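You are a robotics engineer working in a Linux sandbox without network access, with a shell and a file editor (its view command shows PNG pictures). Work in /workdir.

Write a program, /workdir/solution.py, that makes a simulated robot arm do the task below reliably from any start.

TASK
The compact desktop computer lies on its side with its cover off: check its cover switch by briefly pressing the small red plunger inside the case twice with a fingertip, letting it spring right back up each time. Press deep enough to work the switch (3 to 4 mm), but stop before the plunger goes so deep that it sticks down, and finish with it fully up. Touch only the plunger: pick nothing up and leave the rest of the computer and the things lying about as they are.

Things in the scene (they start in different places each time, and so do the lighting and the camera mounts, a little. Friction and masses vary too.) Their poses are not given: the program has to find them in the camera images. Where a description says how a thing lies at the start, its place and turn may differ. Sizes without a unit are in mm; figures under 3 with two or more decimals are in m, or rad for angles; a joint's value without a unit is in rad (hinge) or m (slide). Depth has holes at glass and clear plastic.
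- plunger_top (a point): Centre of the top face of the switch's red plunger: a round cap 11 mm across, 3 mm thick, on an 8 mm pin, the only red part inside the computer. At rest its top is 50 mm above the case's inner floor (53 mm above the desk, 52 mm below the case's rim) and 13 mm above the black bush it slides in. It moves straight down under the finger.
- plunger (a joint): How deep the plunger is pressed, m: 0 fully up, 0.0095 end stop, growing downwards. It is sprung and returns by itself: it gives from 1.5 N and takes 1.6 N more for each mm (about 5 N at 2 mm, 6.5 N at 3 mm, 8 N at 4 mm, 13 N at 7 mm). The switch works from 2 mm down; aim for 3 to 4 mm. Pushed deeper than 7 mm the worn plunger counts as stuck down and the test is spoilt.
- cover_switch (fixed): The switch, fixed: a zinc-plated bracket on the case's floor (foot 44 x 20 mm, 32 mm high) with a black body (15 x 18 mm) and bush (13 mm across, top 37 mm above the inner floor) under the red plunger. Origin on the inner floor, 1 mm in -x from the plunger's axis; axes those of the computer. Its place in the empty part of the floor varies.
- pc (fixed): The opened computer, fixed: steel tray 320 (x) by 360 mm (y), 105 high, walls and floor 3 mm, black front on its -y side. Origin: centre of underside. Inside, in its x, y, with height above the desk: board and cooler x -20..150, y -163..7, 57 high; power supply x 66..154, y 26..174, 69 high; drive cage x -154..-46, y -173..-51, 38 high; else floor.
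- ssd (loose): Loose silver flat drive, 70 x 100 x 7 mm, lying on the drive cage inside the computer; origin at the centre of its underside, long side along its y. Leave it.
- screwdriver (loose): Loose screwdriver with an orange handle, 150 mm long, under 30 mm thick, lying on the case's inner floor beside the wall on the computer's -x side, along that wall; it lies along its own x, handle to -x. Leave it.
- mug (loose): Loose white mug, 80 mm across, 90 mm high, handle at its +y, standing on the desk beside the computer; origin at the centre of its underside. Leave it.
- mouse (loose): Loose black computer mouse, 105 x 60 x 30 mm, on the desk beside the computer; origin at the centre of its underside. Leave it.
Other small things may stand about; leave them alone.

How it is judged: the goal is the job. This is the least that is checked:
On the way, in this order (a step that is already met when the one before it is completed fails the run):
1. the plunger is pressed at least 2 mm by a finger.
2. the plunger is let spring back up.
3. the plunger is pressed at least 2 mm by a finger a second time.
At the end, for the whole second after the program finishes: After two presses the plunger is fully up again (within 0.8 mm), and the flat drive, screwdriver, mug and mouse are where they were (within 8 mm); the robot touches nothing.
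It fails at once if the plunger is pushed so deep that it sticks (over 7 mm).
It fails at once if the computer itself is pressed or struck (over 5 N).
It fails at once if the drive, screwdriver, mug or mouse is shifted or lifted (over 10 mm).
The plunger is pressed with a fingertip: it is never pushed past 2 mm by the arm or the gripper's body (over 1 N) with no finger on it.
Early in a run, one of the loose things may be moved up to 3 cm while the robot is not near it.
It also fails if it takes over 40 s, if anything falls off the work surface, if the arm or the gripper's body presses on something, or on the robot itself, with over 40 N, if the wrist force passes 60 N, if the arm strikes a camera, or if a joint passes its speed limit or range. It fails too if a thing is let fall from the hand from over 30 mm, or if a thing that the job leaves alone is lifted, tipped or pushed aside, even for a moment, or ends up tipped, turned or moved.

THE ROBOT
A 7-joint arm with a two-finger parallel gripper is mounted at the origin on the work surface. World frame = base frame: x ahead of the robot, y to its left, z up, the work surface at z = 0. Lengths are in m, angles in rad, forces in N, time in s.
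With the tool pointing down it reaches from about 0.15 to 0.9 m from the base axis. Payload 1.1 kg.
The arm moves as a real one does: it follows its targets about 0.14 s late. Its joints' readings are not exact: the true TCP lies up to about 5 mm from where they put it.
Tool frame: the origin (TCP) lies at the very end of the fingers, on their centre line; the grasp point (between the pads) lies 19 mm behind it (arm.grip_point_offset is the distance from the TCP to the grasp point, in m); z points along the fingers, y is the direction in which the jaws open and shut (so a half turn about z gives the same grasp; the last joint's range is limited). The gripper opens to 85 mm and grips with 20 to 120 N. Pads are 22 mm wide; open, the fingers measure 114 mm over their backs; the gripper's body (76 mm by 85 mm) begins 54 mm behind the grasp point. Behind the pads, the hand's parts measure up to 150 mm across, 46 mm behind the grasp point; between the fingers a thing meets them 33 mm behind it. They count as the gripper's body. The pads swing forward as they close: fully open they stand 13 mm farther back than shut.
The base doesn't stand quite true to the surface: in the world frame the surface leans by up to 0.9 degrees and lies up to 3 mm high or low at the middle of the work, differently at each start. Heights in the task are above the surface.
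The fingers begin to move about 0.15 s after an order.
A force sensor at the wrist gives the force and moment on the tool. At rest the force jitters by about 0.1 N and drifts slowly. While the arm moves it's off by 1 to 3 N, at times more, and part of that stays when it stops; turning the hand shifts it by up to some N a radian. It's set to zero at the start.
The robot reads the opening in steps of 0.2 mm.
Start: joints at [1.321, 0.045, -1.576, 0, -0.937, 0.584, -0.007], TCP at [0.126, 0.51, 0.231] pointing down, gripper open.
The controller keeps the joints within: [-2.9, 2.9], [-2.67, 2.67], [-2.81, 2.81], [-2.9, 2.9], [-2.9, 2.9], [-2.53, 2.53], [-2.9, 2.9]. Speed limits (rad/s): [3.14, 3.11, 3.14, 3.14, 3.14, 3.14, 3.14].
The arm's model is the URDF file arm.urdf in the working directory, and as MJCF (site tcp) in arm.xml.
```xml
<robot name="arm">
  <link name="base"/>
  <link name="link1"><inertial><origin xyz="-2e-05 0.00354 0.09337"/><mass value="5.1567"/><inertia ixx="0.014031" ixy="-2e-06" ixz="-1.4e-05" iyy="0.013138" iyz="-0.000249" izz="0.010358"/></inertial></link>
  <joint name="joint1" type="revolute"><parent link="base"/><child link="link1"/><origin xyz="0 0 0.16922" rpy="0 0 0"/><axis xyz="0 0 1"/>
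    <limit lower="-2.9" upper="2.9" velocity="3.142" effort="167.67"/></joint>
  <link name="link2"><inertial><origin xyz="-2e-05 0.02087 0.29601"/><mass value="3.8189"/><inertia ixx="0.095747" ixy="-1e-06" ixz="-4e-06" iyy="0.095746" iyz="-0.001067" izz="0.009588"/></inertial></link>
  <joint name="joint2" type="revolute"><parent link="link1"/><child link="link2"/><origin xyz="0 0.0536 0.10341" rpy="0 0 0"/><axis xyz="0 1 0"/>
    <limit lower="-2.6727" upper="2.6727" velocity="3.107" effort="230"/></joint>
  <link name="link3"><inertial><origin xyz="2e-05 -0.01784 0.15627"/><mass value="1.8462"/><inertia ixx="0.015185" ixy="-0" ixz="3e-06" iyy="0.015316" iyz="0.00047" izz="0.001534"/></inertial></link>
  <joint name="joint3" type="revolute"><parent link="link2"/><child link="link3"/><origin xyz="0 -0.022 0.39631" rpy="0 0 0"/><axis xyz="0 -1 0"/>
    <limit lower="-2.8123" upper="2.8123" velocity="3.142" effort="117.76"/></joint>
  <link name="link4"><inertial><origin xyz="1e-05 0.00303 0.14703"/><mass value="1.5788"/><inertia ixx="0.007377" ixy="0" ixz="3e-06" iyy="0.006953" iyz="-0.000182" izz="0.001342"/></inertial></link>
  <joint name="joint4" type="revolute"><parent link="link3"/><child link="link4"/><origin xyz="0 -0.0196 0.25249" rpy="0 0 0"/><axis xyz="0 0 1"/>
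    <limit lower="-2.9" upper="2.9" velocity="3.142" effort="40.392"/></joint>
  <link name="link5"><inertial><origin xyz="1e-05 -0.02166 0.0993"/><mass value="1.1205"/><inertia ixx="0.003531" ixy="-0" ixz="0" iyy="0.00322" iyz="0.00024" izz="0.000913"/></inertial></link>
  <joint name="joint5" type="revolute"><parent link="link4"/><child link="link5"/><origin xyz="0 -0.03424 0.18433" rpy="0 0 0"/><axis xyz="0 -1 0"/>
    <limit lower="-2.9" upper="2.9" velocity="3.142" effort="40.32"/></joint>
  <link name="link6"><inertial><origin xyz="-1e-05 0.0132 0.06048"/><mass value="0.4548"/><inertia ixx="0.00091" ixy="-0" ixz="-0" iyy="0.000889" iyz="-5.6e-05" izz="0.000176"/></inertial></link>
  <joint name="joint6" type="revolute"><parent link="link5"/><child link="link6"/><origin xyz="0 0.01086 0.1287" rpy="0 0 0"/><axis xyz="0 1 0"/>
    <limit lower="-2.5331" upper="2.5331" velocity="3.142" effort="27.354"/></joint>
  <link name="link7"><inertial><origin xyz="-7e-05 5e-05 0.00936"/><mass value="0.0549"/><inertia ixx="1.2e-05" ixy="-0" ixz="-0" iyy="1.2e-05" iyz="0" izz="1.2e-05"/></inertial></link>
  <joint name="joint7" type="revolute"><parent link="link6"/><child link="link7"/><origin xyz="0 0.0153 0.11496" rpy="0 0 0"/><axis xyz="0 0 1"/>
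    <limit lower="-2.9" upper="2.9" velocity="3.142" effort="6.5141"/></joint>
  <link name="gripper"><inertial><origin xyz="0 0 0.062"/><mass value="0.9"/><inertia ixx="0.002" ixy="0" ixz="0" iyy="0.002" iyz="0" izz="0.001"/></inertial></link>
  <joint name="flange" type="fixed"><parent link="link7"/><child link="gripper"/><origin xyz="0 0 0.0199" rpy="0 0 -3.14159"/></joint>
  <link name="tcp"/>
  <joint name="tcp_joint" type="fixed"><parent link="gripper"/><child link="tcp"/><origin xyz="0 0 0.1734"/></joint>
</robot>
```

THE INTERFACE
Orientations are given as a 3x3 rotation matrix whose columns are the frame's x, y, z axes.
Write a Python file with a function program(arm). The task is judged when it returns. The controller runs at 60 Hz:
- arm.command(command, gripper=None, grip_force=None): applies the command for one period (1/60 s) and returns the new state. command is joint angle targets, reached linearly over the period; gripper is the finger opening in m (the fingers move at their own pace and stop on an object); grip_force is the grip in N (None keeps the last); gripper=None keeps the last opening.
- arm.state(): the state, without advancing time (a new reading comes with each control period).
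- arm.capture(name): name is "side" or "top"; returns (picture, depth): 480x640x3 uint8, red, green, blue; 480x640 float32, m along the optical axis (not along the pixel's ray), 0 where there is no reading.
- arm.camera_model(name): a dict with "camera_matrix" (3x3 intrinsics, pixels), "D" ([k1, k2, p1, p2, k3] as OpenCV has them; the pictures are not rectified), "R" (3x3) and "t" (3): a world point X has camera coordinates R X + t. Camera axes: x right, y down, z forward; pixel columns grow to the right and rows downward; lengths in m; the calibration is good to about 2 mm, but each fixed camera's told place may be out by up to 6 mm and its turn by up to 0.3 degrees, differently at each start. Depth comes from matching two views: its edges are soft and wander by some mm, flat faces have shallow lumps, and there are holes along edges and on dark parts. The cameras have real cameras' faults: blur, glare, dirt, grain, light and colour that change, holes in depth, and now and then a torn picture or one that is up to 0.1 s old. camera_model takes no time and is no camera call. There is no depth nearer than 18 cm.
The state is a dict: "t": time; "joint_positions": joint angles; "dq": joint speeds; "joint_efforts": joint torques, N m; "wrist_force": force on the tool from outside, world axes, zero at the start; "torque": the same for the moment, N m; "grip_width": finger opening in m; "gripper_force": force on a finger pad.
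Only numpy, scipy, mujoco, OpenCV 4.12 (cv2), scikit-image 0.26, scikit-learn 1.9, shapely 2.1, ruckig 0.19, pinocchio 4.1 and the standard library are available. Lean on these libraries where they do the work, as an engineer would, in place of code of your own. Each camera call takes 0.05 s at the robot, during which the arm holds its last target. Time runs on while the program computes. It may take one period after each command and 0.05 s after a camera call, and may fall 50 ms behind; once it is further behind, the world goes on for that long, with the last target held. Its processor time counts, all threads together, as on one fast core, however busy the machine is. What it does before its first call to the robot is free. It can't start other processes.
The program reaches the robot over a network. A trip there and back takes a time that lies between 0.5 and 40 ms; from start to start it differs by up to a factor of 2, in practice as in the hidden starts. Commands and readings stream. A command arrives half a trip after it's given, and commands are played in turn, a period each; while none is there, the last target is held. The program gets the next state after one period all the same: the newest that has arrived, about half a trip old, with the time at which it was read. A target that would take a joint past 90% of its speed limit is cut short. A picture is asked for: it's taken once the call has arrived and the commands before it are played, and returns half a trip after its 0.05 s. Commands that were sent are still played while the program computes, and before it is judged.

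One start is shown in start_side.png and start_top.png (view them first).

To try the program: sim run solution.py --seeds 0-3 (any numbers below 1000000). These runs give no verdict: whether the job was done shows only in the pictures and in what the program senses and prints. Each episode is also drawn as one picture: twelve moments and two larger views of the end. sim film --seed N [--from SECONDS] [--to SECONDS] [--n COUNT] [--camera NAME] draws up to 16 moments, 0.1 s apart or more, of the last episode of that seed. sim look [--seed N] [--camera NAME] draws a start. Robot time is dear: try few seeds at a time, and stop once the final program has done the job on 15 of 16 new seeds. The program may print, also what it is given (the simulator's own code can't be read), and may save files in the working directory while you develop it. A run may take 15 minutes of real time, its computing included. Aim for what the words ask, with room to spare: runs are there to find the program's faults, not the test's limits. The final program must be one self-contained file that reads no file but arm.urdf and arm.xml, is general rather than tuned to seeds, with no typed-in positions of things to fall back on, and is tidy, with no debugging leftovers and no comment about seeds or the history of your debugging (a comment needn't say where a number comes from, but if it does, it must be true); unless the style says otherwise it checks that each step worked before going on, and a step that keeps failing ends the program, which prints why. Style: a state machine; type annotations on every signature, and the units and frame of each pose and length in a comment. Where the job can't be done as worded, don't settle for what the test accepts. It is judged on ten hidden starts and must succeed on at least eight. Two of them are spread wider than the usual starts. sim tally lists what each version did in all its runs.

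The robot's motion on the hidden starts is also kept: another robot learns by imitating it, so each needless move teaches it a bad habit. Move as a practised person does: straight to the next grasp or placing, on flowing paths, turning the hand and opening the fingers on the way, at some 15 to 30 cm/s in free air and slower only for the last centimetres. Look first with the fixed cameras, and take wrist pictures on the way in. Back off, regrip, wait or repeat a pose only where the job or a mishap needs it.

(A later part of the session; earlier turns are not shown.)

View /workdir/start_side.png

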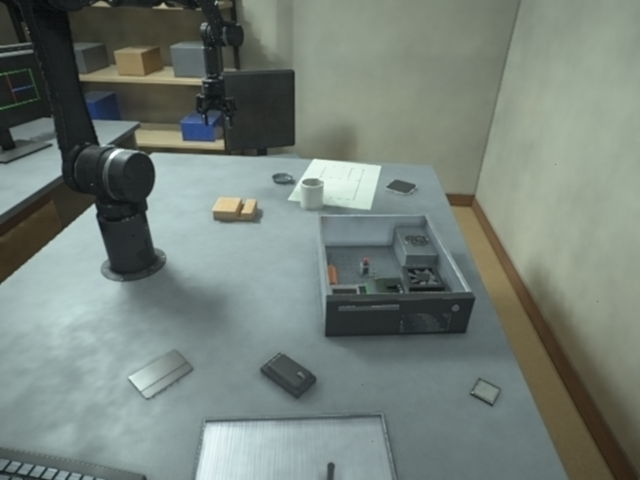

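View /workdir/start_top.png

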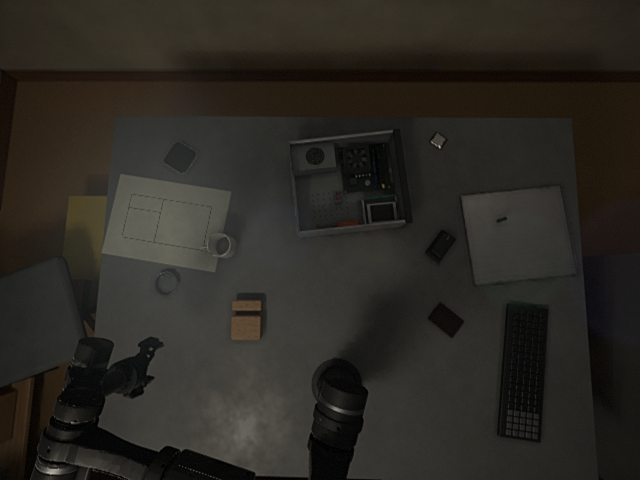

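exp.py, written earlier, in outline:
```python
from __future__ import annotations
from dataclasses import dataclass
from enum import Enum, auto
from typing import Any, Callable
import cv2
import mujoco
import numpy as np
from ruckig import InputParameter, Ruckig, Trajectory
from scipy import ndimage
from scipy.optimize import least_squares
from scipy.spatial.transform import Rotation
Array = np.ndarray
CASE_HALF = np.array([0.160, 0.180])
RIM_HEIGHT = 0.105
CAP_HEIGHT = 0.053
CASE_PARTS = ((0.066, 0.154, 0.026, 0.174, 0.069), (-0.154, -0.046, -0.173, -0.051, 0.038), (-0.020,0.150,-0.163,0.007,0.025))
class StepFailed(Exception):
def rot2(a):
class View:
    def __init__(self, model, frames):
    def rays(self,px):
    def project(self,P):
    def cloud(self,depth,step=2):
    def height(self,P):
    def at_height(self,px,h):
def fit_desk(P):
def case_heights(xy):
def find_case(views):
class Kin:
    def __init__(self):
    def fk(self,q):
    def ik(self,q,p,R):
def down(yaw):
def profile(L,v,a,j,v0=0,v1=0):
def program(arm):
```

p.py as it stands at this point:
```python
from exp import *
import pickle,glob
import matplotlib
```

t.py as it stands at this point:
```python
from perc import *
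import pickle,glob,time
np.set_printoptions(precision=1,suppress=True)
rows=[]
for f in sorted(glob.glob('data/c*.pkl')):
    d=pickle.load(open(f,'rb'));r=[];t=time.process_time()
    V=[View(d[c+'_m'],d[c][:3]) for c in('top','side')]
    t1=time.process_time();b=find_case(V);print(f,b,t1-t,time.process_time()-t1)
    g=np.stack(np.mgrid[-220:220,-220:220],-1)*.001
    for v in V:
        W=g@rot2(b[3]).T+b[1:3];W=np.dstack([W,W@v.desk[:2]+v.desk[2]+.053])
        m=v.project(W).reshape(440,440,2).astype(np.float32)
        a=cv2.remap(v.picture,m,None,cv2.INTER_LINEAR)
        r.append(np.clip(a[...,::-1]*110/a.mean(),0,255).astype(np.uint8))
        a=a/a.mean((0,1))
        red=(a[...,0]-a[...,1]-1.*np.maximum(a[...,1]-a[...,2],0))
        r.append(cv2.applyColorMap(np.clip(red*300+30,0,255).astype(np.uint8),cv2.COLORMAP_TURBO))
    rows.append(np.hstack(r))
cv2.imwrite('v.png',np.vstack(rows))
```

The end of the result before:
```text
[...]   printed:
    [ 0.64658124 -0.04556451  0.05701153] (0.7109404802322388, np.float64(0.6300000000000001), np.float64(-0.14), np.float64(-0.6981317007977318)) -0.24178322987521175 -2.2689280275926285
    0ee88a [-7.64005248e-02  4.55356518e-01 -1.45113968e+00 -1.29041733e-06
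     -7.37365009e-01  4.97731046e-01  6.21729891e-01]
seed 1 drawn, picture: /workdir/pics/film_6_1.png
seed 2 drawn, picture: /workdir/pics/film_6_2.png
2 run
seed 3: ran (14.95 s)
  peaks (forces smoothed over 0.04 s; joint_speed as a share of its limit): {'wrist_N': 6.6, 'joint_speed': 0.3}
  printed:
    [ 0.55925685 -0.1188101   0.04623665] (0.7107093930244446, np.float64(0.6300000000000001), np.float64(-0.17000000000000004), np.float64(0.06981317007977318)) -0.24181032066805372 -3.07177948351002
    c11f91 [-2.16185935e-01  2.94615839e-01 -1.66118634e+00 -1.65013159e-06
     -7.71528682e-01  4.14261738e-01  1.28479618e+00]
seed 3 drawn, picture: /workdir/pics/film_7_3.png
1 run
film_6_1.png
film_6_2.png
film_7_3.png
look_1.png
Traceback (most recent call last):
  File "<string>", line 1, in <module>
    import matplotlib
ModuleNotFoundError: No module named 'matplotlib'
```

```bash
cd /workdir; cat > p.py <<'E'
from exp import *
import pickle,glob
np.set_printoptions(precision=2,suppress=True,linewidth=200)
k=Kin();rows=[];pl=[]
for f in sorted(glob.glob('data/e*.pkl')):
    D=pickle.load(open(f,'rb'));L=D['log'];P=D['P']
    t=np.array([l[3]['t'] for l in L]);F=np.array([l[3]['wrist_force'] for l in L]);T=np.array([l[3]['torque'] for l in L])
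    X=np.array([k.fk(l[3]['joint_positions'])[0] for l in L])-P;C=np.array([l[1] for l in L])-P;ph=np.array([l[0] for l in L])
    im=np.full((500,1800,3),255,np.uint8)
    for y in range(-12,14,2): cv2.line(im,(0,250-y*18),(1800,250-y*18),(220,)*3);cv2.putText(im,str(y),(0,250-y*18),0,.4,(0,0,0))
    for y,c in((F[:,2],(0,0,255)),(F[:,0],(0,180,255)),(F[:,1],(255,0,255)),(X[:,2]*1e3,(255,0,0)),(C[:,2]*1e3,(0,0,0)),((X-C)[:,0]*1e3,(0,160,0)),((X-C)[:,1]*1e3,(160,160,0))):
        cv2.polylines(im,[np.c_[t*110,250-np.clip(y,-20,20)*18].astype(np.int32)],0,c)
    pl.append(im);print(f)
    for i in np.nonzero(np.diff(ph))[0]: print(ph[i],round(t[i],2),X[i]*1e3,C[i]*1e3,F[i-3:i+1].mean(0),T[i-3:i+1].mean(0)*1e3,L[i][3]['grip_width'])
    r=[]
    for c,fr,s in(('side',D['hside'][0],D['hs']),('side',D['p0'],D['ps0']),('top',D['htop'][0],D['hs'])):
        v=View(D[c+'_m'],[fr]);tcp=k.fk(s['joint_positions'])[0];px=v.project(tcp)[0];u,w=px.astype(int);sl=np.s_[w-55:w+25,u-40:u+40]
        a=fr[0][sl][...,::-1];a=cv2.resize(np.clip(a*(110/a.mean()),0,255).astype(np.uint8),None,fx=5,fy=5,interpolation=0)
        cv2.circle(a,(int((px[0]-u+40.5)*5),int((px[1]-w+55.5)*5)),2,(0,255,0),-1);r.append(a)
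        if fr is not D['p0']:
            z=cv2.applyColorMap(np.clip((fr[1][sl]-(v.R@tcp+v.t)[2]+(.12 if c=='side' else .5))/(.2 if c=='side' else .6)*255,0,255).astype(np.uint8),cv2.COLORMAP_TURBO);z[fr[1][sl]==0]=0
            r.append(cv2.resize(z,None,fx=5,fy=5,interpolation=0))
    rows.append(np.hstack(r))
cv2.imwrite('v.png',np.vstack(rows));cv2.imwrite('w.png',np.vstack(pl))
E
python p.py
```

View /workdir/v.png

View /workdir/w.png

View /workdir/pics/film_7_3.png

```text
data/e0ee88a.pkl
0 4.2 [-0.25  0.08 27.06] [ 0.  0. 25.] [-1.85 -0.09 -0.07] [ -3.34 -13.4  -11.38] 0.0
1 5.29 [-0.01  0.04 25.01] [ 0.  0. 25.] [-1.06 -0.17  0.2 ] [ -6.54 -11.66  -8.98] 0.0
2 10.38 [ 0.06  0.05 -4.24] [ 0.   0.  -5.5] [-2.59  0.15  4.99] [ 81.6  266.21 -15.88] 0.0
3 11.04 [ 0.07  0.06 -4.92] [ 0.   0.  -5.5] [-2.95  0.36  6.36] [105.36 340.5  -13.15] 0.0
4 11.61 [-0.04  0.04 -3.16] [0.  0.  6.5] [-0.28 -0.11  3.86] [   0.57 -175.79  -12.9 ] -0.0
5 12.28 [-0.05  0.03  6.27] [0.  0.  6.5] [-1.12 -0.33 -0.18] [ -2.59 -12.87  -8.58] 0.0
2 13.29 [ 0.24  0.03 -3.27] [ 0.   0.  -5.7] [-1.92  0.3   3.5 ] [ 35.57 126.36 -13.43] 0.0
3 13.96 [ 0.25  0.03 -4.83] [ 0.   0.  -5.7] [-2.56  0.31  6.21] [ 83.93 253.51 -14.59] 0.0
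4 14.52 [ 0.14  0.01 -3.  ] [0.  0.  6.3] [ 0.02 -0.37  3.73] [ -18.01 -268.59   -3.63] -0.0
data/eab956e.pkl
0 3.71 [-0.28  0.26 26.85] [ 0.  0. 25.] [-2.74  0.21 -0.53] [ -0.29   8.39 -11.08] 0.0
1 4.82 [ 0.    0.01 25.  ] [ 0.  0. 25.] [-2.68  0.48 -0.11] [ -2.59   9.21 -11.81] 0.0
2 8.83 [0.08 0.03 2.13] [0.  0.  0.9] [-3.79  0.02  4.57] [-66.38 202.81 -19.55] -0.0
3 9.5 [0.09 0.02 1.29] [0.  0.  0.9] [-4.11  0.05  5.99] [-86.34 262.61 -22.58] -0.0
4 10.07 [-0.23 -0.01  3.97] [ 0.   0.  12.9] [-0.51  0.36  2.73] [  10.23 -353.84   -2.49] -0.0
5 10.74 [-0.07  0.01 12.72] [ 0.   0.  12.9] [-2.52  0.22 -0.09] [-1.98 11.04 -9.75] 0.0
2 11.81 [0.23 0.05 2.48] [0.  0.  0.1] [-3.32  0.11  3.72] [-50.74 140.13 -17.21] -0.0
3 12.48 [0.27 0.02 0.86] [0.  0.  0.1] [-3.97 -0.18  6.68] [-94.56 250.32 -22.77] -0.0
4 13.04 [-0.01  0.02  3.18] [ 0.   0.  12.1] [-1.2   0.13  3.93] [  -7.12 -287.04   -3.01] -0.0
data/ec11f91.pkl
0 4.18 [-0.31  0.04 27.3 ] [ 0.  0. 25.] [-0.48 -1.01 -0.69] [-18.95   4.33  -5.43] 0.0
1 5.28 [-0.   -0.04 25.01] [ 0.  0. 25.] [-0.89 -0.97 -0.15] [-16.83   8.11  -7.28] 0.0
2 8.8 [ 0.09 -0.05  5.14] [0.  0.  3.9] [-1.93 -0.22  4.74] [136.25 199.31  -3.03] -0.0
3 9.47 [ 0.13 -0.05  4.42] [0.  0.  3.9] [-2.15 -0.11  6.19] [180.52 260.7   -1.53] -0.0
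4 10.03 [-0.08 -0.01  6.66] [ 0.   0.  15.9] [ 0.63 -1.14  3.06] [ -38.24 -285.28   -9.09] 0.0
5 10.7 [-0.07 -0.02 15.68] [ 0.   0.  15.9] [-0.88 -1.07 -0.45] [-18.     4.68  -7.56] 0.0
2 11.73 [ 0.28 -0.1   5.95] [0.  0.  3.5] [-1.38 -0.6   3.31] [ 72.31 112.07  -3.39] -0.0
3 12.4 [ 0.33 -0.09  4.32] [0.  0.  3.5] [-1.76 -0.22  6.28] [165.18 205.85   0.36] -0.0
4 12.97 [ 0.12 -0.07  6.53] [ 0.   0.  15.5] [ 1.31 -1.08  3.27] [ -43.11 -320.56   -7.74] 0.0
```

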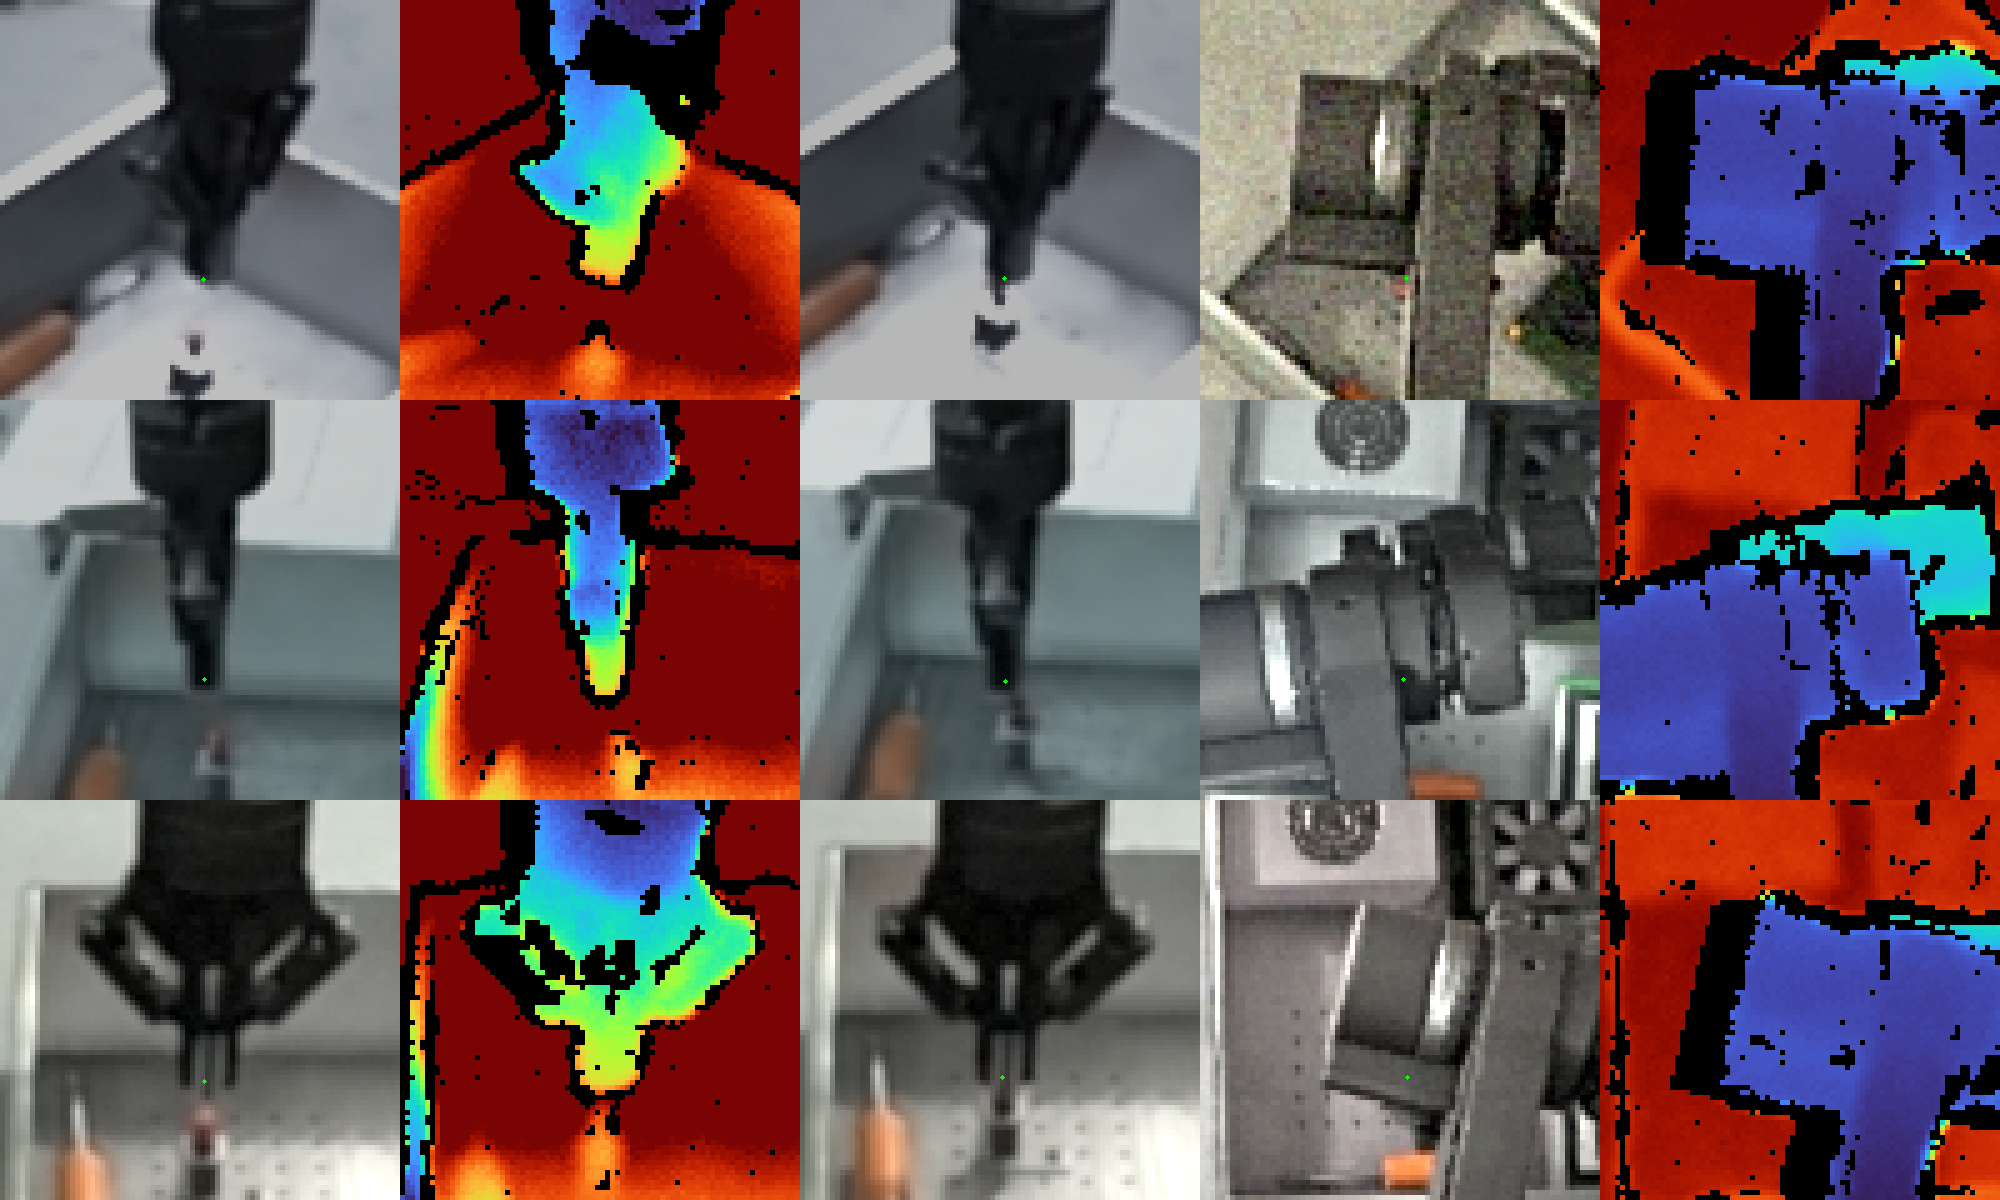

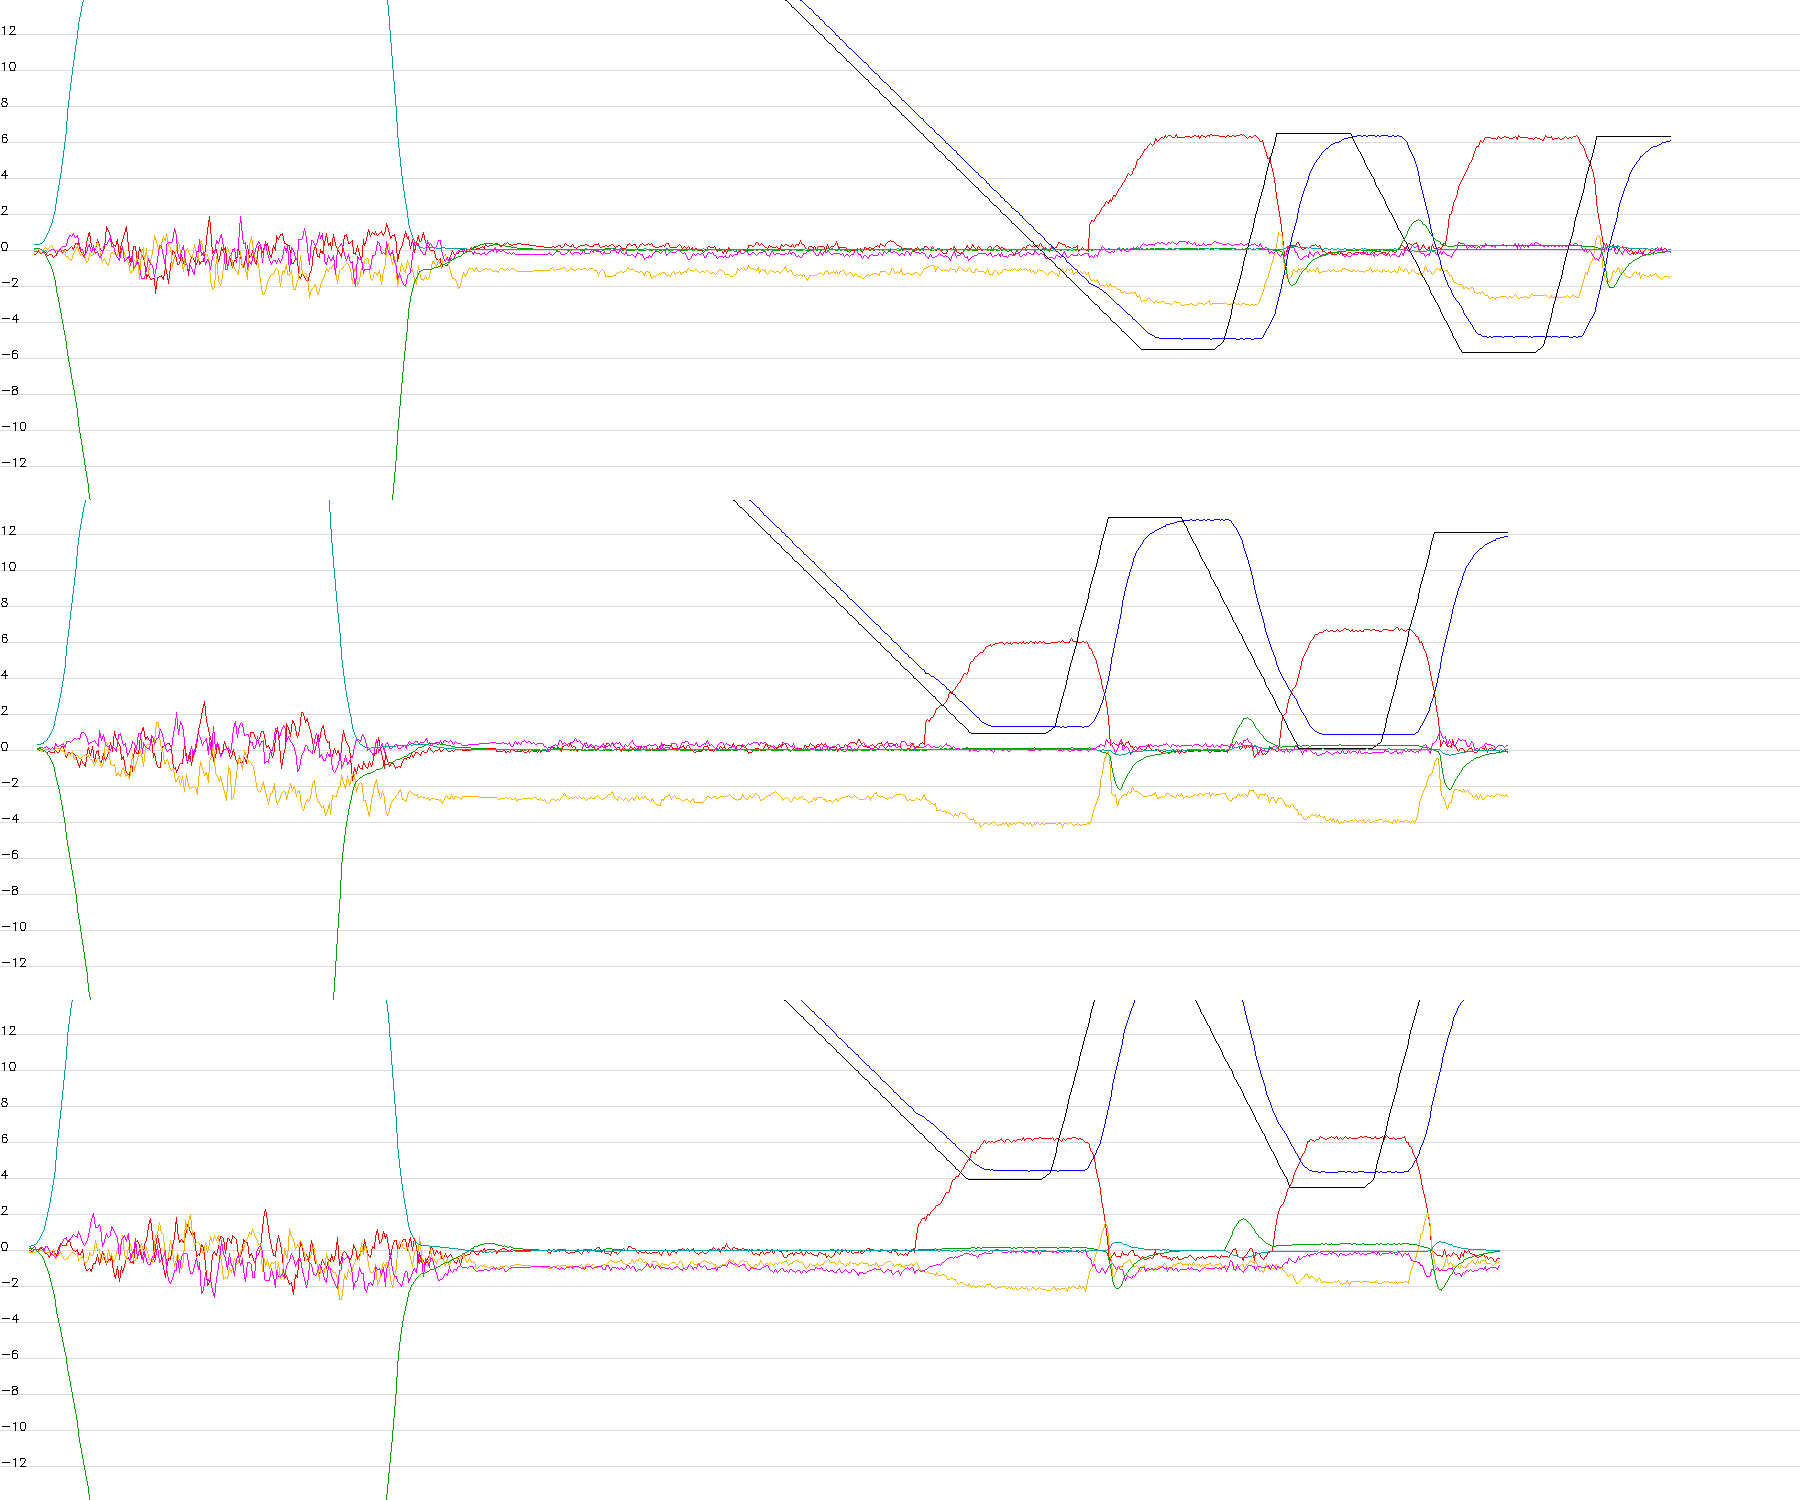

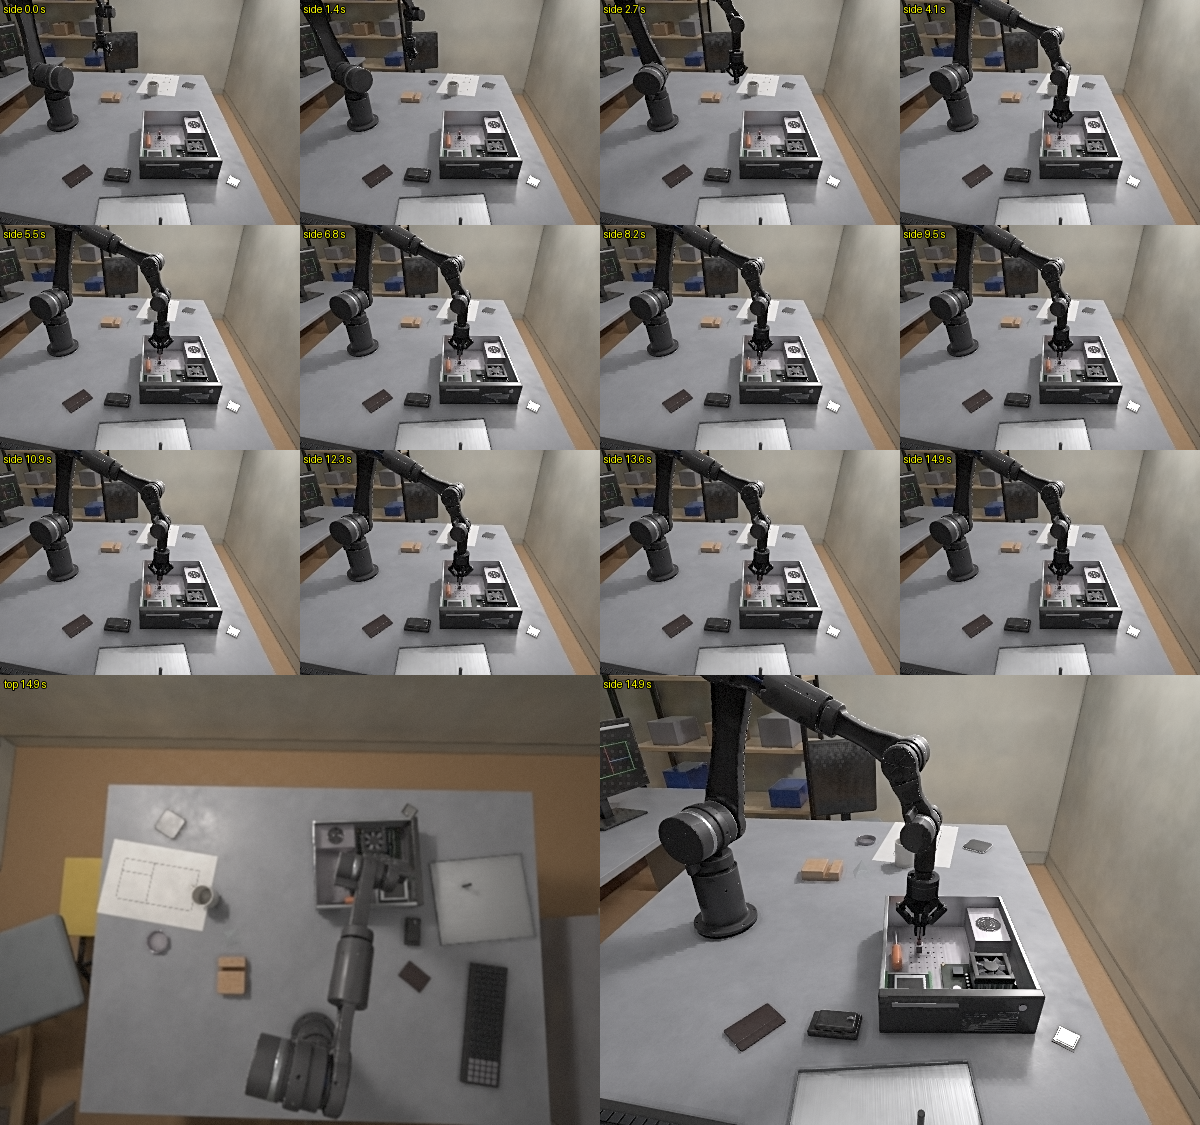

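```bash
cd /workdir; cat > solution.py <<'E'
"""Press the red plunger of an opened computer's cover switch twice.

LOOK finds the case and the plunger, REACH brings the shut fingers over it,
SIGHT corrects the aim from the fingertip's place in the side camera, PRESS and
RELEASE work the plunger by feel, and WITHDRAW leaves the case.

Units are m, rad, N and s. Frames:
  world  the robot's base frame, z up; a camera's world points carry that camera's error
  case   origin at the centre of the computer's underside, black front at -y
A "height" is measured from the desk, a "z" in the world frame.
"""
from __future__ import annotations

from dataclasses import dataclass
from enum import Enum, auto
from typing import Any, Callable

import cv2
import mujoco
import numpy as np
from ruckig import InputParameter, OutputParameter, Result, Ruckig
from scipy.interpolate import BSpline
from scipy.optimize import least_squares

Array = np.ndarray

PERIOD = 1 / 60  # s
UP = np.array([0.0, 0.0, 1.0])  # unit vector, world

# The computer
CASE_HALF = np.array([0.1585, 0.1785])  # m, case x and y of the walls' mid-planes
WALL = 0.003  # m, thickness
RIM_HEIGHT = 0.105  # m
CASE_PARTS = (  # m, case frame: x from, x to, y from, y to, typical height
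    (0.066, 0.154, 0.026, 0.174, 0.069),  # power supply
    (-0.154, -0.046, -0.173, -0.051, 0.040),  # drive cage
    (-0.020, 0.150, -0.163, 0.007, 0.025),  # board and cooler
)
CAP_HEIGHT = 0.053  # m, the plunger's top at rest
PRELOAD = 1.5  # N at which the plunger starts to give
SPRING_RATE = 1600.0  # N/m

# The shut hand
FINGER_SIZE = np.array([0.022, 0.029])  # m, tool x and y of both fingers together
KNUCKLE_HALF = np.array([0.020, 0.065])  # m, tool x and y of what comes down near the rim
GRIP_FORCE = 40.0  # N

# Motion
TRAVEL_SPEED = 0.28  # m/s, in free air
NEAR_SPEED = 0.06  # m/s, over the plunger
PRESS_SPEED = 0.012  # m/s
RELEASE_SPEED = 0.03  # m/s
HOVER = 0.030  # m over the cap, where the fingertip is sighted
FEEL_ABOVE = 0.010  # m over the expected cap, where feeling for it starts
FEEL_BELOW = 0.010  # m under the expected cap, where it ends; the bush is lower still
LIFT = 0.005  # m over the cap between presses

# Pressing
PRESSES = 2
PRESS_DEPTH = 0.0035  # m
DEPTH_TOLERANCE = 0.0005  # m
SERVO_SAG = 0.0006  # m by which the loaded arm stays above its target
TOUCH_FORCE = 0.9  # N
MAX_FORCE = 10.0  # N, the spring's force at 5.3 mm
MAX_TRAVEL = 0.005  # m from first touch
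RETURN_TOLERANCE = 0.0008  # m
MAX_TRIES = 3  # for each step


class StepFailed(Exception):
    """A step did not work, and may be tried again."""


class Abort(Exception):
    """A step went wrong in a way that another try would make worse."""


def rotation_2d(angle: float) -> Array:
    """2x2 rotation by angle (rad)."""
    return np.array([[np.cos(angle), -np.sin(angle)], [np.sin(angle), np.cos(angle)]])


def pointing_down(jaw_yaw: float) -> Array:
    """Tool orientation (world) with the jaws opening along jaw_yaw (rad from world x)."""
    jaws = np.array([np.cos(jaw_yaw), np.sin(jaw_yaw), 0.0])
    return np.column_stack([np.cross(jaws, -UP), jaws, -UP])


# --------------------------------------------------------------------------- seeing


class View:
    """One camera's model and its look at the scene before the arm comes in."""

    def __init__(self, model: dict[str, Any], frames: list[tuple[Array, Array]]) -> None:
        self.matrix = np.asarray(model["camera_matrix"], float)  # pixels
        self.distortion = np.asarray(model["D"], float)
        self.rotation = np.asarray(model["R"], float)  # world to camera
        self.centre = -self.rotation.T @ np.asarray(model["t"], float)  # m, world
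        self.picture = np.mean([picture for picture, _ in frames], axis=0, dtype=np.float32)
        self.points = self.cloud(frames[-1][1], step=2)  # m, world
        self.desk = fit_desk(self.points)

    def cloud(self, depth: Array, step: int) -> Array:
        """Points (m, world) of every step-th pixel of a depth picture (m)."""
        rows, cols = (step * index for index in np.nonzero(depth[::step, ::step] > 0))
        if rows.size == 0:
            raise StepFailed("a depth picture is empty")
        pixels = np.column_stack([cols, rows]).astype(float)[:, None]
        flat = cv2.undistortPoints(pixels, self.matrix, self.distortion)[:, 0]
        rays = np.column_stack([flat, np.ones(len(flat))]) @ self.rotation
        return self.centre + rays * depth[rows, cols, None]

    def height(self, points: Array) -> Array:
        """Heights (m) of points (m, world) over the desk as this camera sees it."""
        return points[..., 2] - points[..., :2] @ self.desk[:2] - self.desk[2]

    def over_desk(self, xy: Array, height: float) -> Array:
        """Points (m, world) at a height (m) over the desk at xy (m, world)."""
        z = xy @ self.desk[:2] + self.desk[2] + height
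        return np.concatenate([xy, z[..., None]], axis=-1)

    def redness(self, points: Array) -> Array:
        """How red, not orange, the picture is at a grid of points (m, world); grey is 0."""
        in_camera = (points.reshape(-1, 3) - self.centre) @ self.rotation.T
        pixels, _ = cv2.projectPoints(in_camera, np.zeros(3), np.zeros(3), self.matrix, self.distortion)
        lookup = pixels.reshape(*points.shape[:2], 2).astype(np.float32)
        patch = cv2.remap(self.picture, lookup, None, cv2.INTER_LINEAR)
        red, green, blue = cv2.split(patch / np.maximum(patch.mean(axis=(0, 1)), 1.0))
        return red - green - np.maximum(green - blue, 0.0)


@dataclass(frozen=True)
class Case:
    """The computer's pose on the desk."""

    centre: Array  # m, world x and y
    yaw: float  # rad, from world x to case x

    def to_world(self, xy: Array) -> Array:
        """Case x, y to world x, y (m)."""
        return xy @ rotation_2d(self.yaw).T + self.centre

    def to_case(self, xy: Array) -> Array:
        """World x, y to case x, y (m)."""
        return (xy - self.centre) @ rotation_2d(self.yaw)


def fit_desk(points: Array) -> Array:
    """(a, b, c) of the desk's plane z = a x + b y + c (m, world), from points (m, world)."""
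    reachable = (points[:, 0] > 0.1) & (np.hypot(points[:, 0], points[:, 1]) < 0.95)
    low = points[reachable & (np.abs(points[:, 2]) < 0.025)]
    design = np.column_stack([low[:, :2], np.ones(len(low))])
    inliers = np.ones(len(low), bool)
    for tolerance in (0.010, 0.006, 0.004, 0.004):  # m
        if inliers.sum() < 500:
            raise StepFailed("the desk is not seen")
        rows = design[inliers]
        plane = np.linalg.solve(rows.T @ rows, rows.T @ low[inliers, 2])
        inliers = np.abs(design @ plane - low[:, 2]) < tolerance
    return plane


def case_heights(xy: Array) -> Array:
    """The computer's height (m) at xy (m, case), its walls as broad as depth shows them."""
    x, y = xy[..., 0], xy[..., 1]
    heights = np.zeros(x.shape, np.float32)
    for x_from, x_to, y_from, y_to, height in CASE_PARTS:
        heights[(x > x_from) & (x < x_to) & (y > y_from) & (y < y_to)] = height
    heights[np.abs(np.maximum(np.abs(x) - CASE_HALF[0], np.abs(y) - CASE_HALF[1])) < 0.01] = RIM_HEIGHT
    return heights


def find_case(views: list[View]) -> Case:
    """The computer's rough pose: the best match of its shape to a height map of the desk."""
    cell = 0.01  # m
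    corner = np.array([-0.2, -0.9])  # m, world x and y of the map's first cell
    height_map = np.zeros((140, 180), np.float32)  # m
    for view in views:
        heights = view.height(view.points).astype(np.float32)
        cells = np.round((view.points[:, :2] - corner) / cell).astype(int)
        keep = (heights < RIM_HEIGHT + 0.015) & ((cells >= 0) & (cells < height_map.shape)).all(axis=1)
        np.maximum.at(height_map, tuple(cells[keep].T), heights[keep])

    half = 26  # cells
    grid = np.stack(np.mgrid[-half:half + 1, -half:half + 1], axis=-1) * cell  # m, world axes
    matches = []
    for yaw in np.radians(np.arange(-180, 180, 4)):
        scores = cv2.matchTemplate(height_map, case_heights(grid @ rotation_2d(yaw)), cv2.TM_CCOEFF_NORMED)
        _, score, _, (col, row) = cv2.minMaxLoc(scores)
        matches.append((score, Case(corner + (np.array([row, col]) + half) * cell, yaw)))
    score, case = max(matches, key=lambda match: match[0])
    if score < 0.45:
        raise StepFailed(f"the computer is not seen (best match {score:.2f})")
    return case


def refine_case(view: View, rough: Case) -> Case:
    """The computer's pose as one camera sees it, fitted to the three steel walls."""
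    heights = view.height(view.points)
    xy = view.points[(heights > 0.078) & (heights < RIM_HEIGHT + 0.015), :2]  # m, world
    local = rough.to_case(xy)  # m, case
    outside = np.abs(local) - CASE_HALF  # m, case axes
    keep = (np.abs(outside.max(axis=1)) < 0.025) & (outside.min(axis=1) < -0.02)
    keep &= local[:, 1] > 0.025 - CASE_HALF[1]
    xy, local, axis = xy[keep], local[keep], outside[keep].argmax(axis=1)
    if np.bincount(axis, minlength=2).min() < 10:
        raise StepFailed("the computer's walls are not seen")
    index = np.arange(len(xy))
    walls = np.sign(local[index, axis]) * CASE_HALF[axis]  # m, case

    def misfit(pose: Array) -> Array:
        """Each point's distance (m) from its wall, for a pose (m, m, rad; world)."""
        return Case(pose[:2], pose[2]).to_case(xy)[index, axis] - walls

    pose = least_squares(misfit, [*rough.centre, rough.yaw], loss="soft_l1", f_scale=0.004).x
    return Case(pose[:2], pose[2])


def red_spot(view: View, points: Array, allowed: Array) -> tuple[Array, float]:
    """The place (m, world) and strength of the reddest small spot on a 2 mm grid (m, world)."""
    redness = view.redness(points)
    spots = cv2.GaussianBlur(redness, (0, 0), 1.5) - cv2.GaussianBlur(redness, (0, 0), 5.0)
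    peak = np.unravel_index(np.argmax(np.where(allowed, spots, -np.inf)), spots.shape)
    near = np.linalg.norm(points - points[peak], axis=-1) < 0.012
    weights = np.maximum(spots[near] - 0.5 * spots[peak], 1e-9)
    return np.average(points[near], axis=0, weights=weights), float(spots[peak])


def find_cap(top: View, case: Case) -> Array:
    """The cap's top (m, world): the red spot over the case's empty floor, seen from above."""
    grid = np.stack(np.mgrid[-0.16:0.16:0.002, -0.18:0.18:0.002], axis=-1)  # m, case
    empty = (np.abs(grid) < CASE_HALF - 0.04).all(axis=-1) & (case_heights(grid) == 0)
    cap, strength = red_spot(top, top.over_desk(case.to_world(grid), CAP_HEIGHT), empty)
    if strength < 0.06:
        raise StepFailed(f"no red plunger is seen in the case (redness {strength:.2f})")
    return cap


def sight_axes(view: View, point: Array) -> Array:
    """Rows: unit vectors (world) across the line of sight to point (m, world), along it, and up."""
    along = (point - view.centre) * [1.0, 1.0, 0.0]
    along /= np.linalg.norm(along)
    return np.array([np.cross(along, UP), along, UP])


def centre_on_red(side: View, cap: Array) -> Array:
    """The cap (m, world) moved across the line of sight onto the red plunger, if that shows.

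    Glare can wash the cap out and leave only its pin, so the spot's height is not used.
    """
    axes = sight_axes(side, cap)
    grid = np.stack(np.mgrid[-0.04:0.04:0.002, -0.04:0.04:0.002], axis=-1)  # m, across and up
    near = (np.abs(grid) < [0.010, 0.014]).all(axis=-1)
    spot, strength = red_spot(side, cap + grid @ axes[[0, 2]], near)
    return cap + axes[0] * ((spot - cap) @ axes[0]) if strength > 0.03 else cap


def find_fingertip(side: View, depth: Array, tcp: Array, jaw_yaw: float) -> Array:
    """The fingertip (m, world) in a side depth picture (m), near the arm's own tcp (m, world)."""
    axes = sight_axes(side, tcp)
    local = (side.cloud(depth, step=1) - tcp) @ axes.T  # m: across, along, up
    local = local[(np.abs(local[:, :2]) < [0.035, 0.030]).all(axis=1)]
    fingers = local[(local[:, 2] > -0.016) & (local[:, 2] < 0.040)]
    if len(fingers) < 40:
        raise StepFailed("the fingers are not seen")
    tip_z = np.percentile(fingers[:, 2], 3)  # m
    pads = fingers[(fingers[:, 2] > tip_z + 0.004) & (fingers[:, 2] < tip_z + 0.028)]
    if len(pads) < 30:
        raise StepFailed("the fingertips are not seen")
    across = np.percentile(pads[:, 0], [5, 95]).mean()  # m
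    width = FINGER_SIZE @ np.abs(axes[0] @ pointing_down(jaw_yaw))[:2]  # m, across the line of sight
    face_to_centre = FINGER_SIZE.prod() / (2 * width)  # m
    along = np.median(pads[:, 1]) + face_to_centre  # m
    if np.hypot(across, along) > 0.022:
        raise StepFailed("what is seen is too far off to be the fingers")
    return tcp + np.array([across, along, tip_z]) @ axes
E
cat > t.py <<'E'
from solution import *
import pickle,glob,time
cv2.setNumThreads(1)
np.set_printoptions(precision=1,suppress=True)
import solution
o=solution.red_spot
def rs(*a):
    r=o(*a);print('   str %.3f'%r[1],end='');return r
solution.red_spot=rs
from exp import Kin
k=Kin()
for f in sorted(glob.glob('data/[ce]*.pkl')):
    d=pickle.load(open(f,'rb'));t=time.process_time()
    top,side=[View(d[c+'_m'],d[c][:2]) for c in('top','side')]
    c=find_case([top,side]);ct=refine_case(top,c);cs=refine_case(side,c)
    cap=find_cap(top,ct);loc=ct.to_case(cap[:2]);c2=side.over_desk(cs.to_world(loc),CAP_HEIGHT);c3=centre_on_red(side,c2)
    print('\n',f,'%.2f'%(time.process_time()-t),np.degrees([ct.yaw,cs.yaw]),loc*1e3,cap*1e3,(c2-cap)*1e3,(c3-c2)*1e3)
    if 'hs' in d:
        p,R=k.fk(d['hs']['joint_positions'])
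        for fr in d['hside']:
            tip=find_fingertip(side,fr[1],p,np.arctan2(R[1,1],R[0,1]));print('   tip',(tip-p)*1e3,'aim-P',(c3-(tip-p)-d['P'])*1e3)
E
python t.py
```

```text
Traceback (most recent call last):
  File "/workdir/t.py", line 15, in <module>
    c=find_case([top,side]);ct=refine_case(top,c);cs=refine_case(side,c)
                               ~~~~~~~~~~~^^^^^^^
  File "/workdir/solution.py", line 208, in refine_case
    raise StepFailed("the computer's walls are not seen")
solution.StepFailed: the computer's walls are not seen
```

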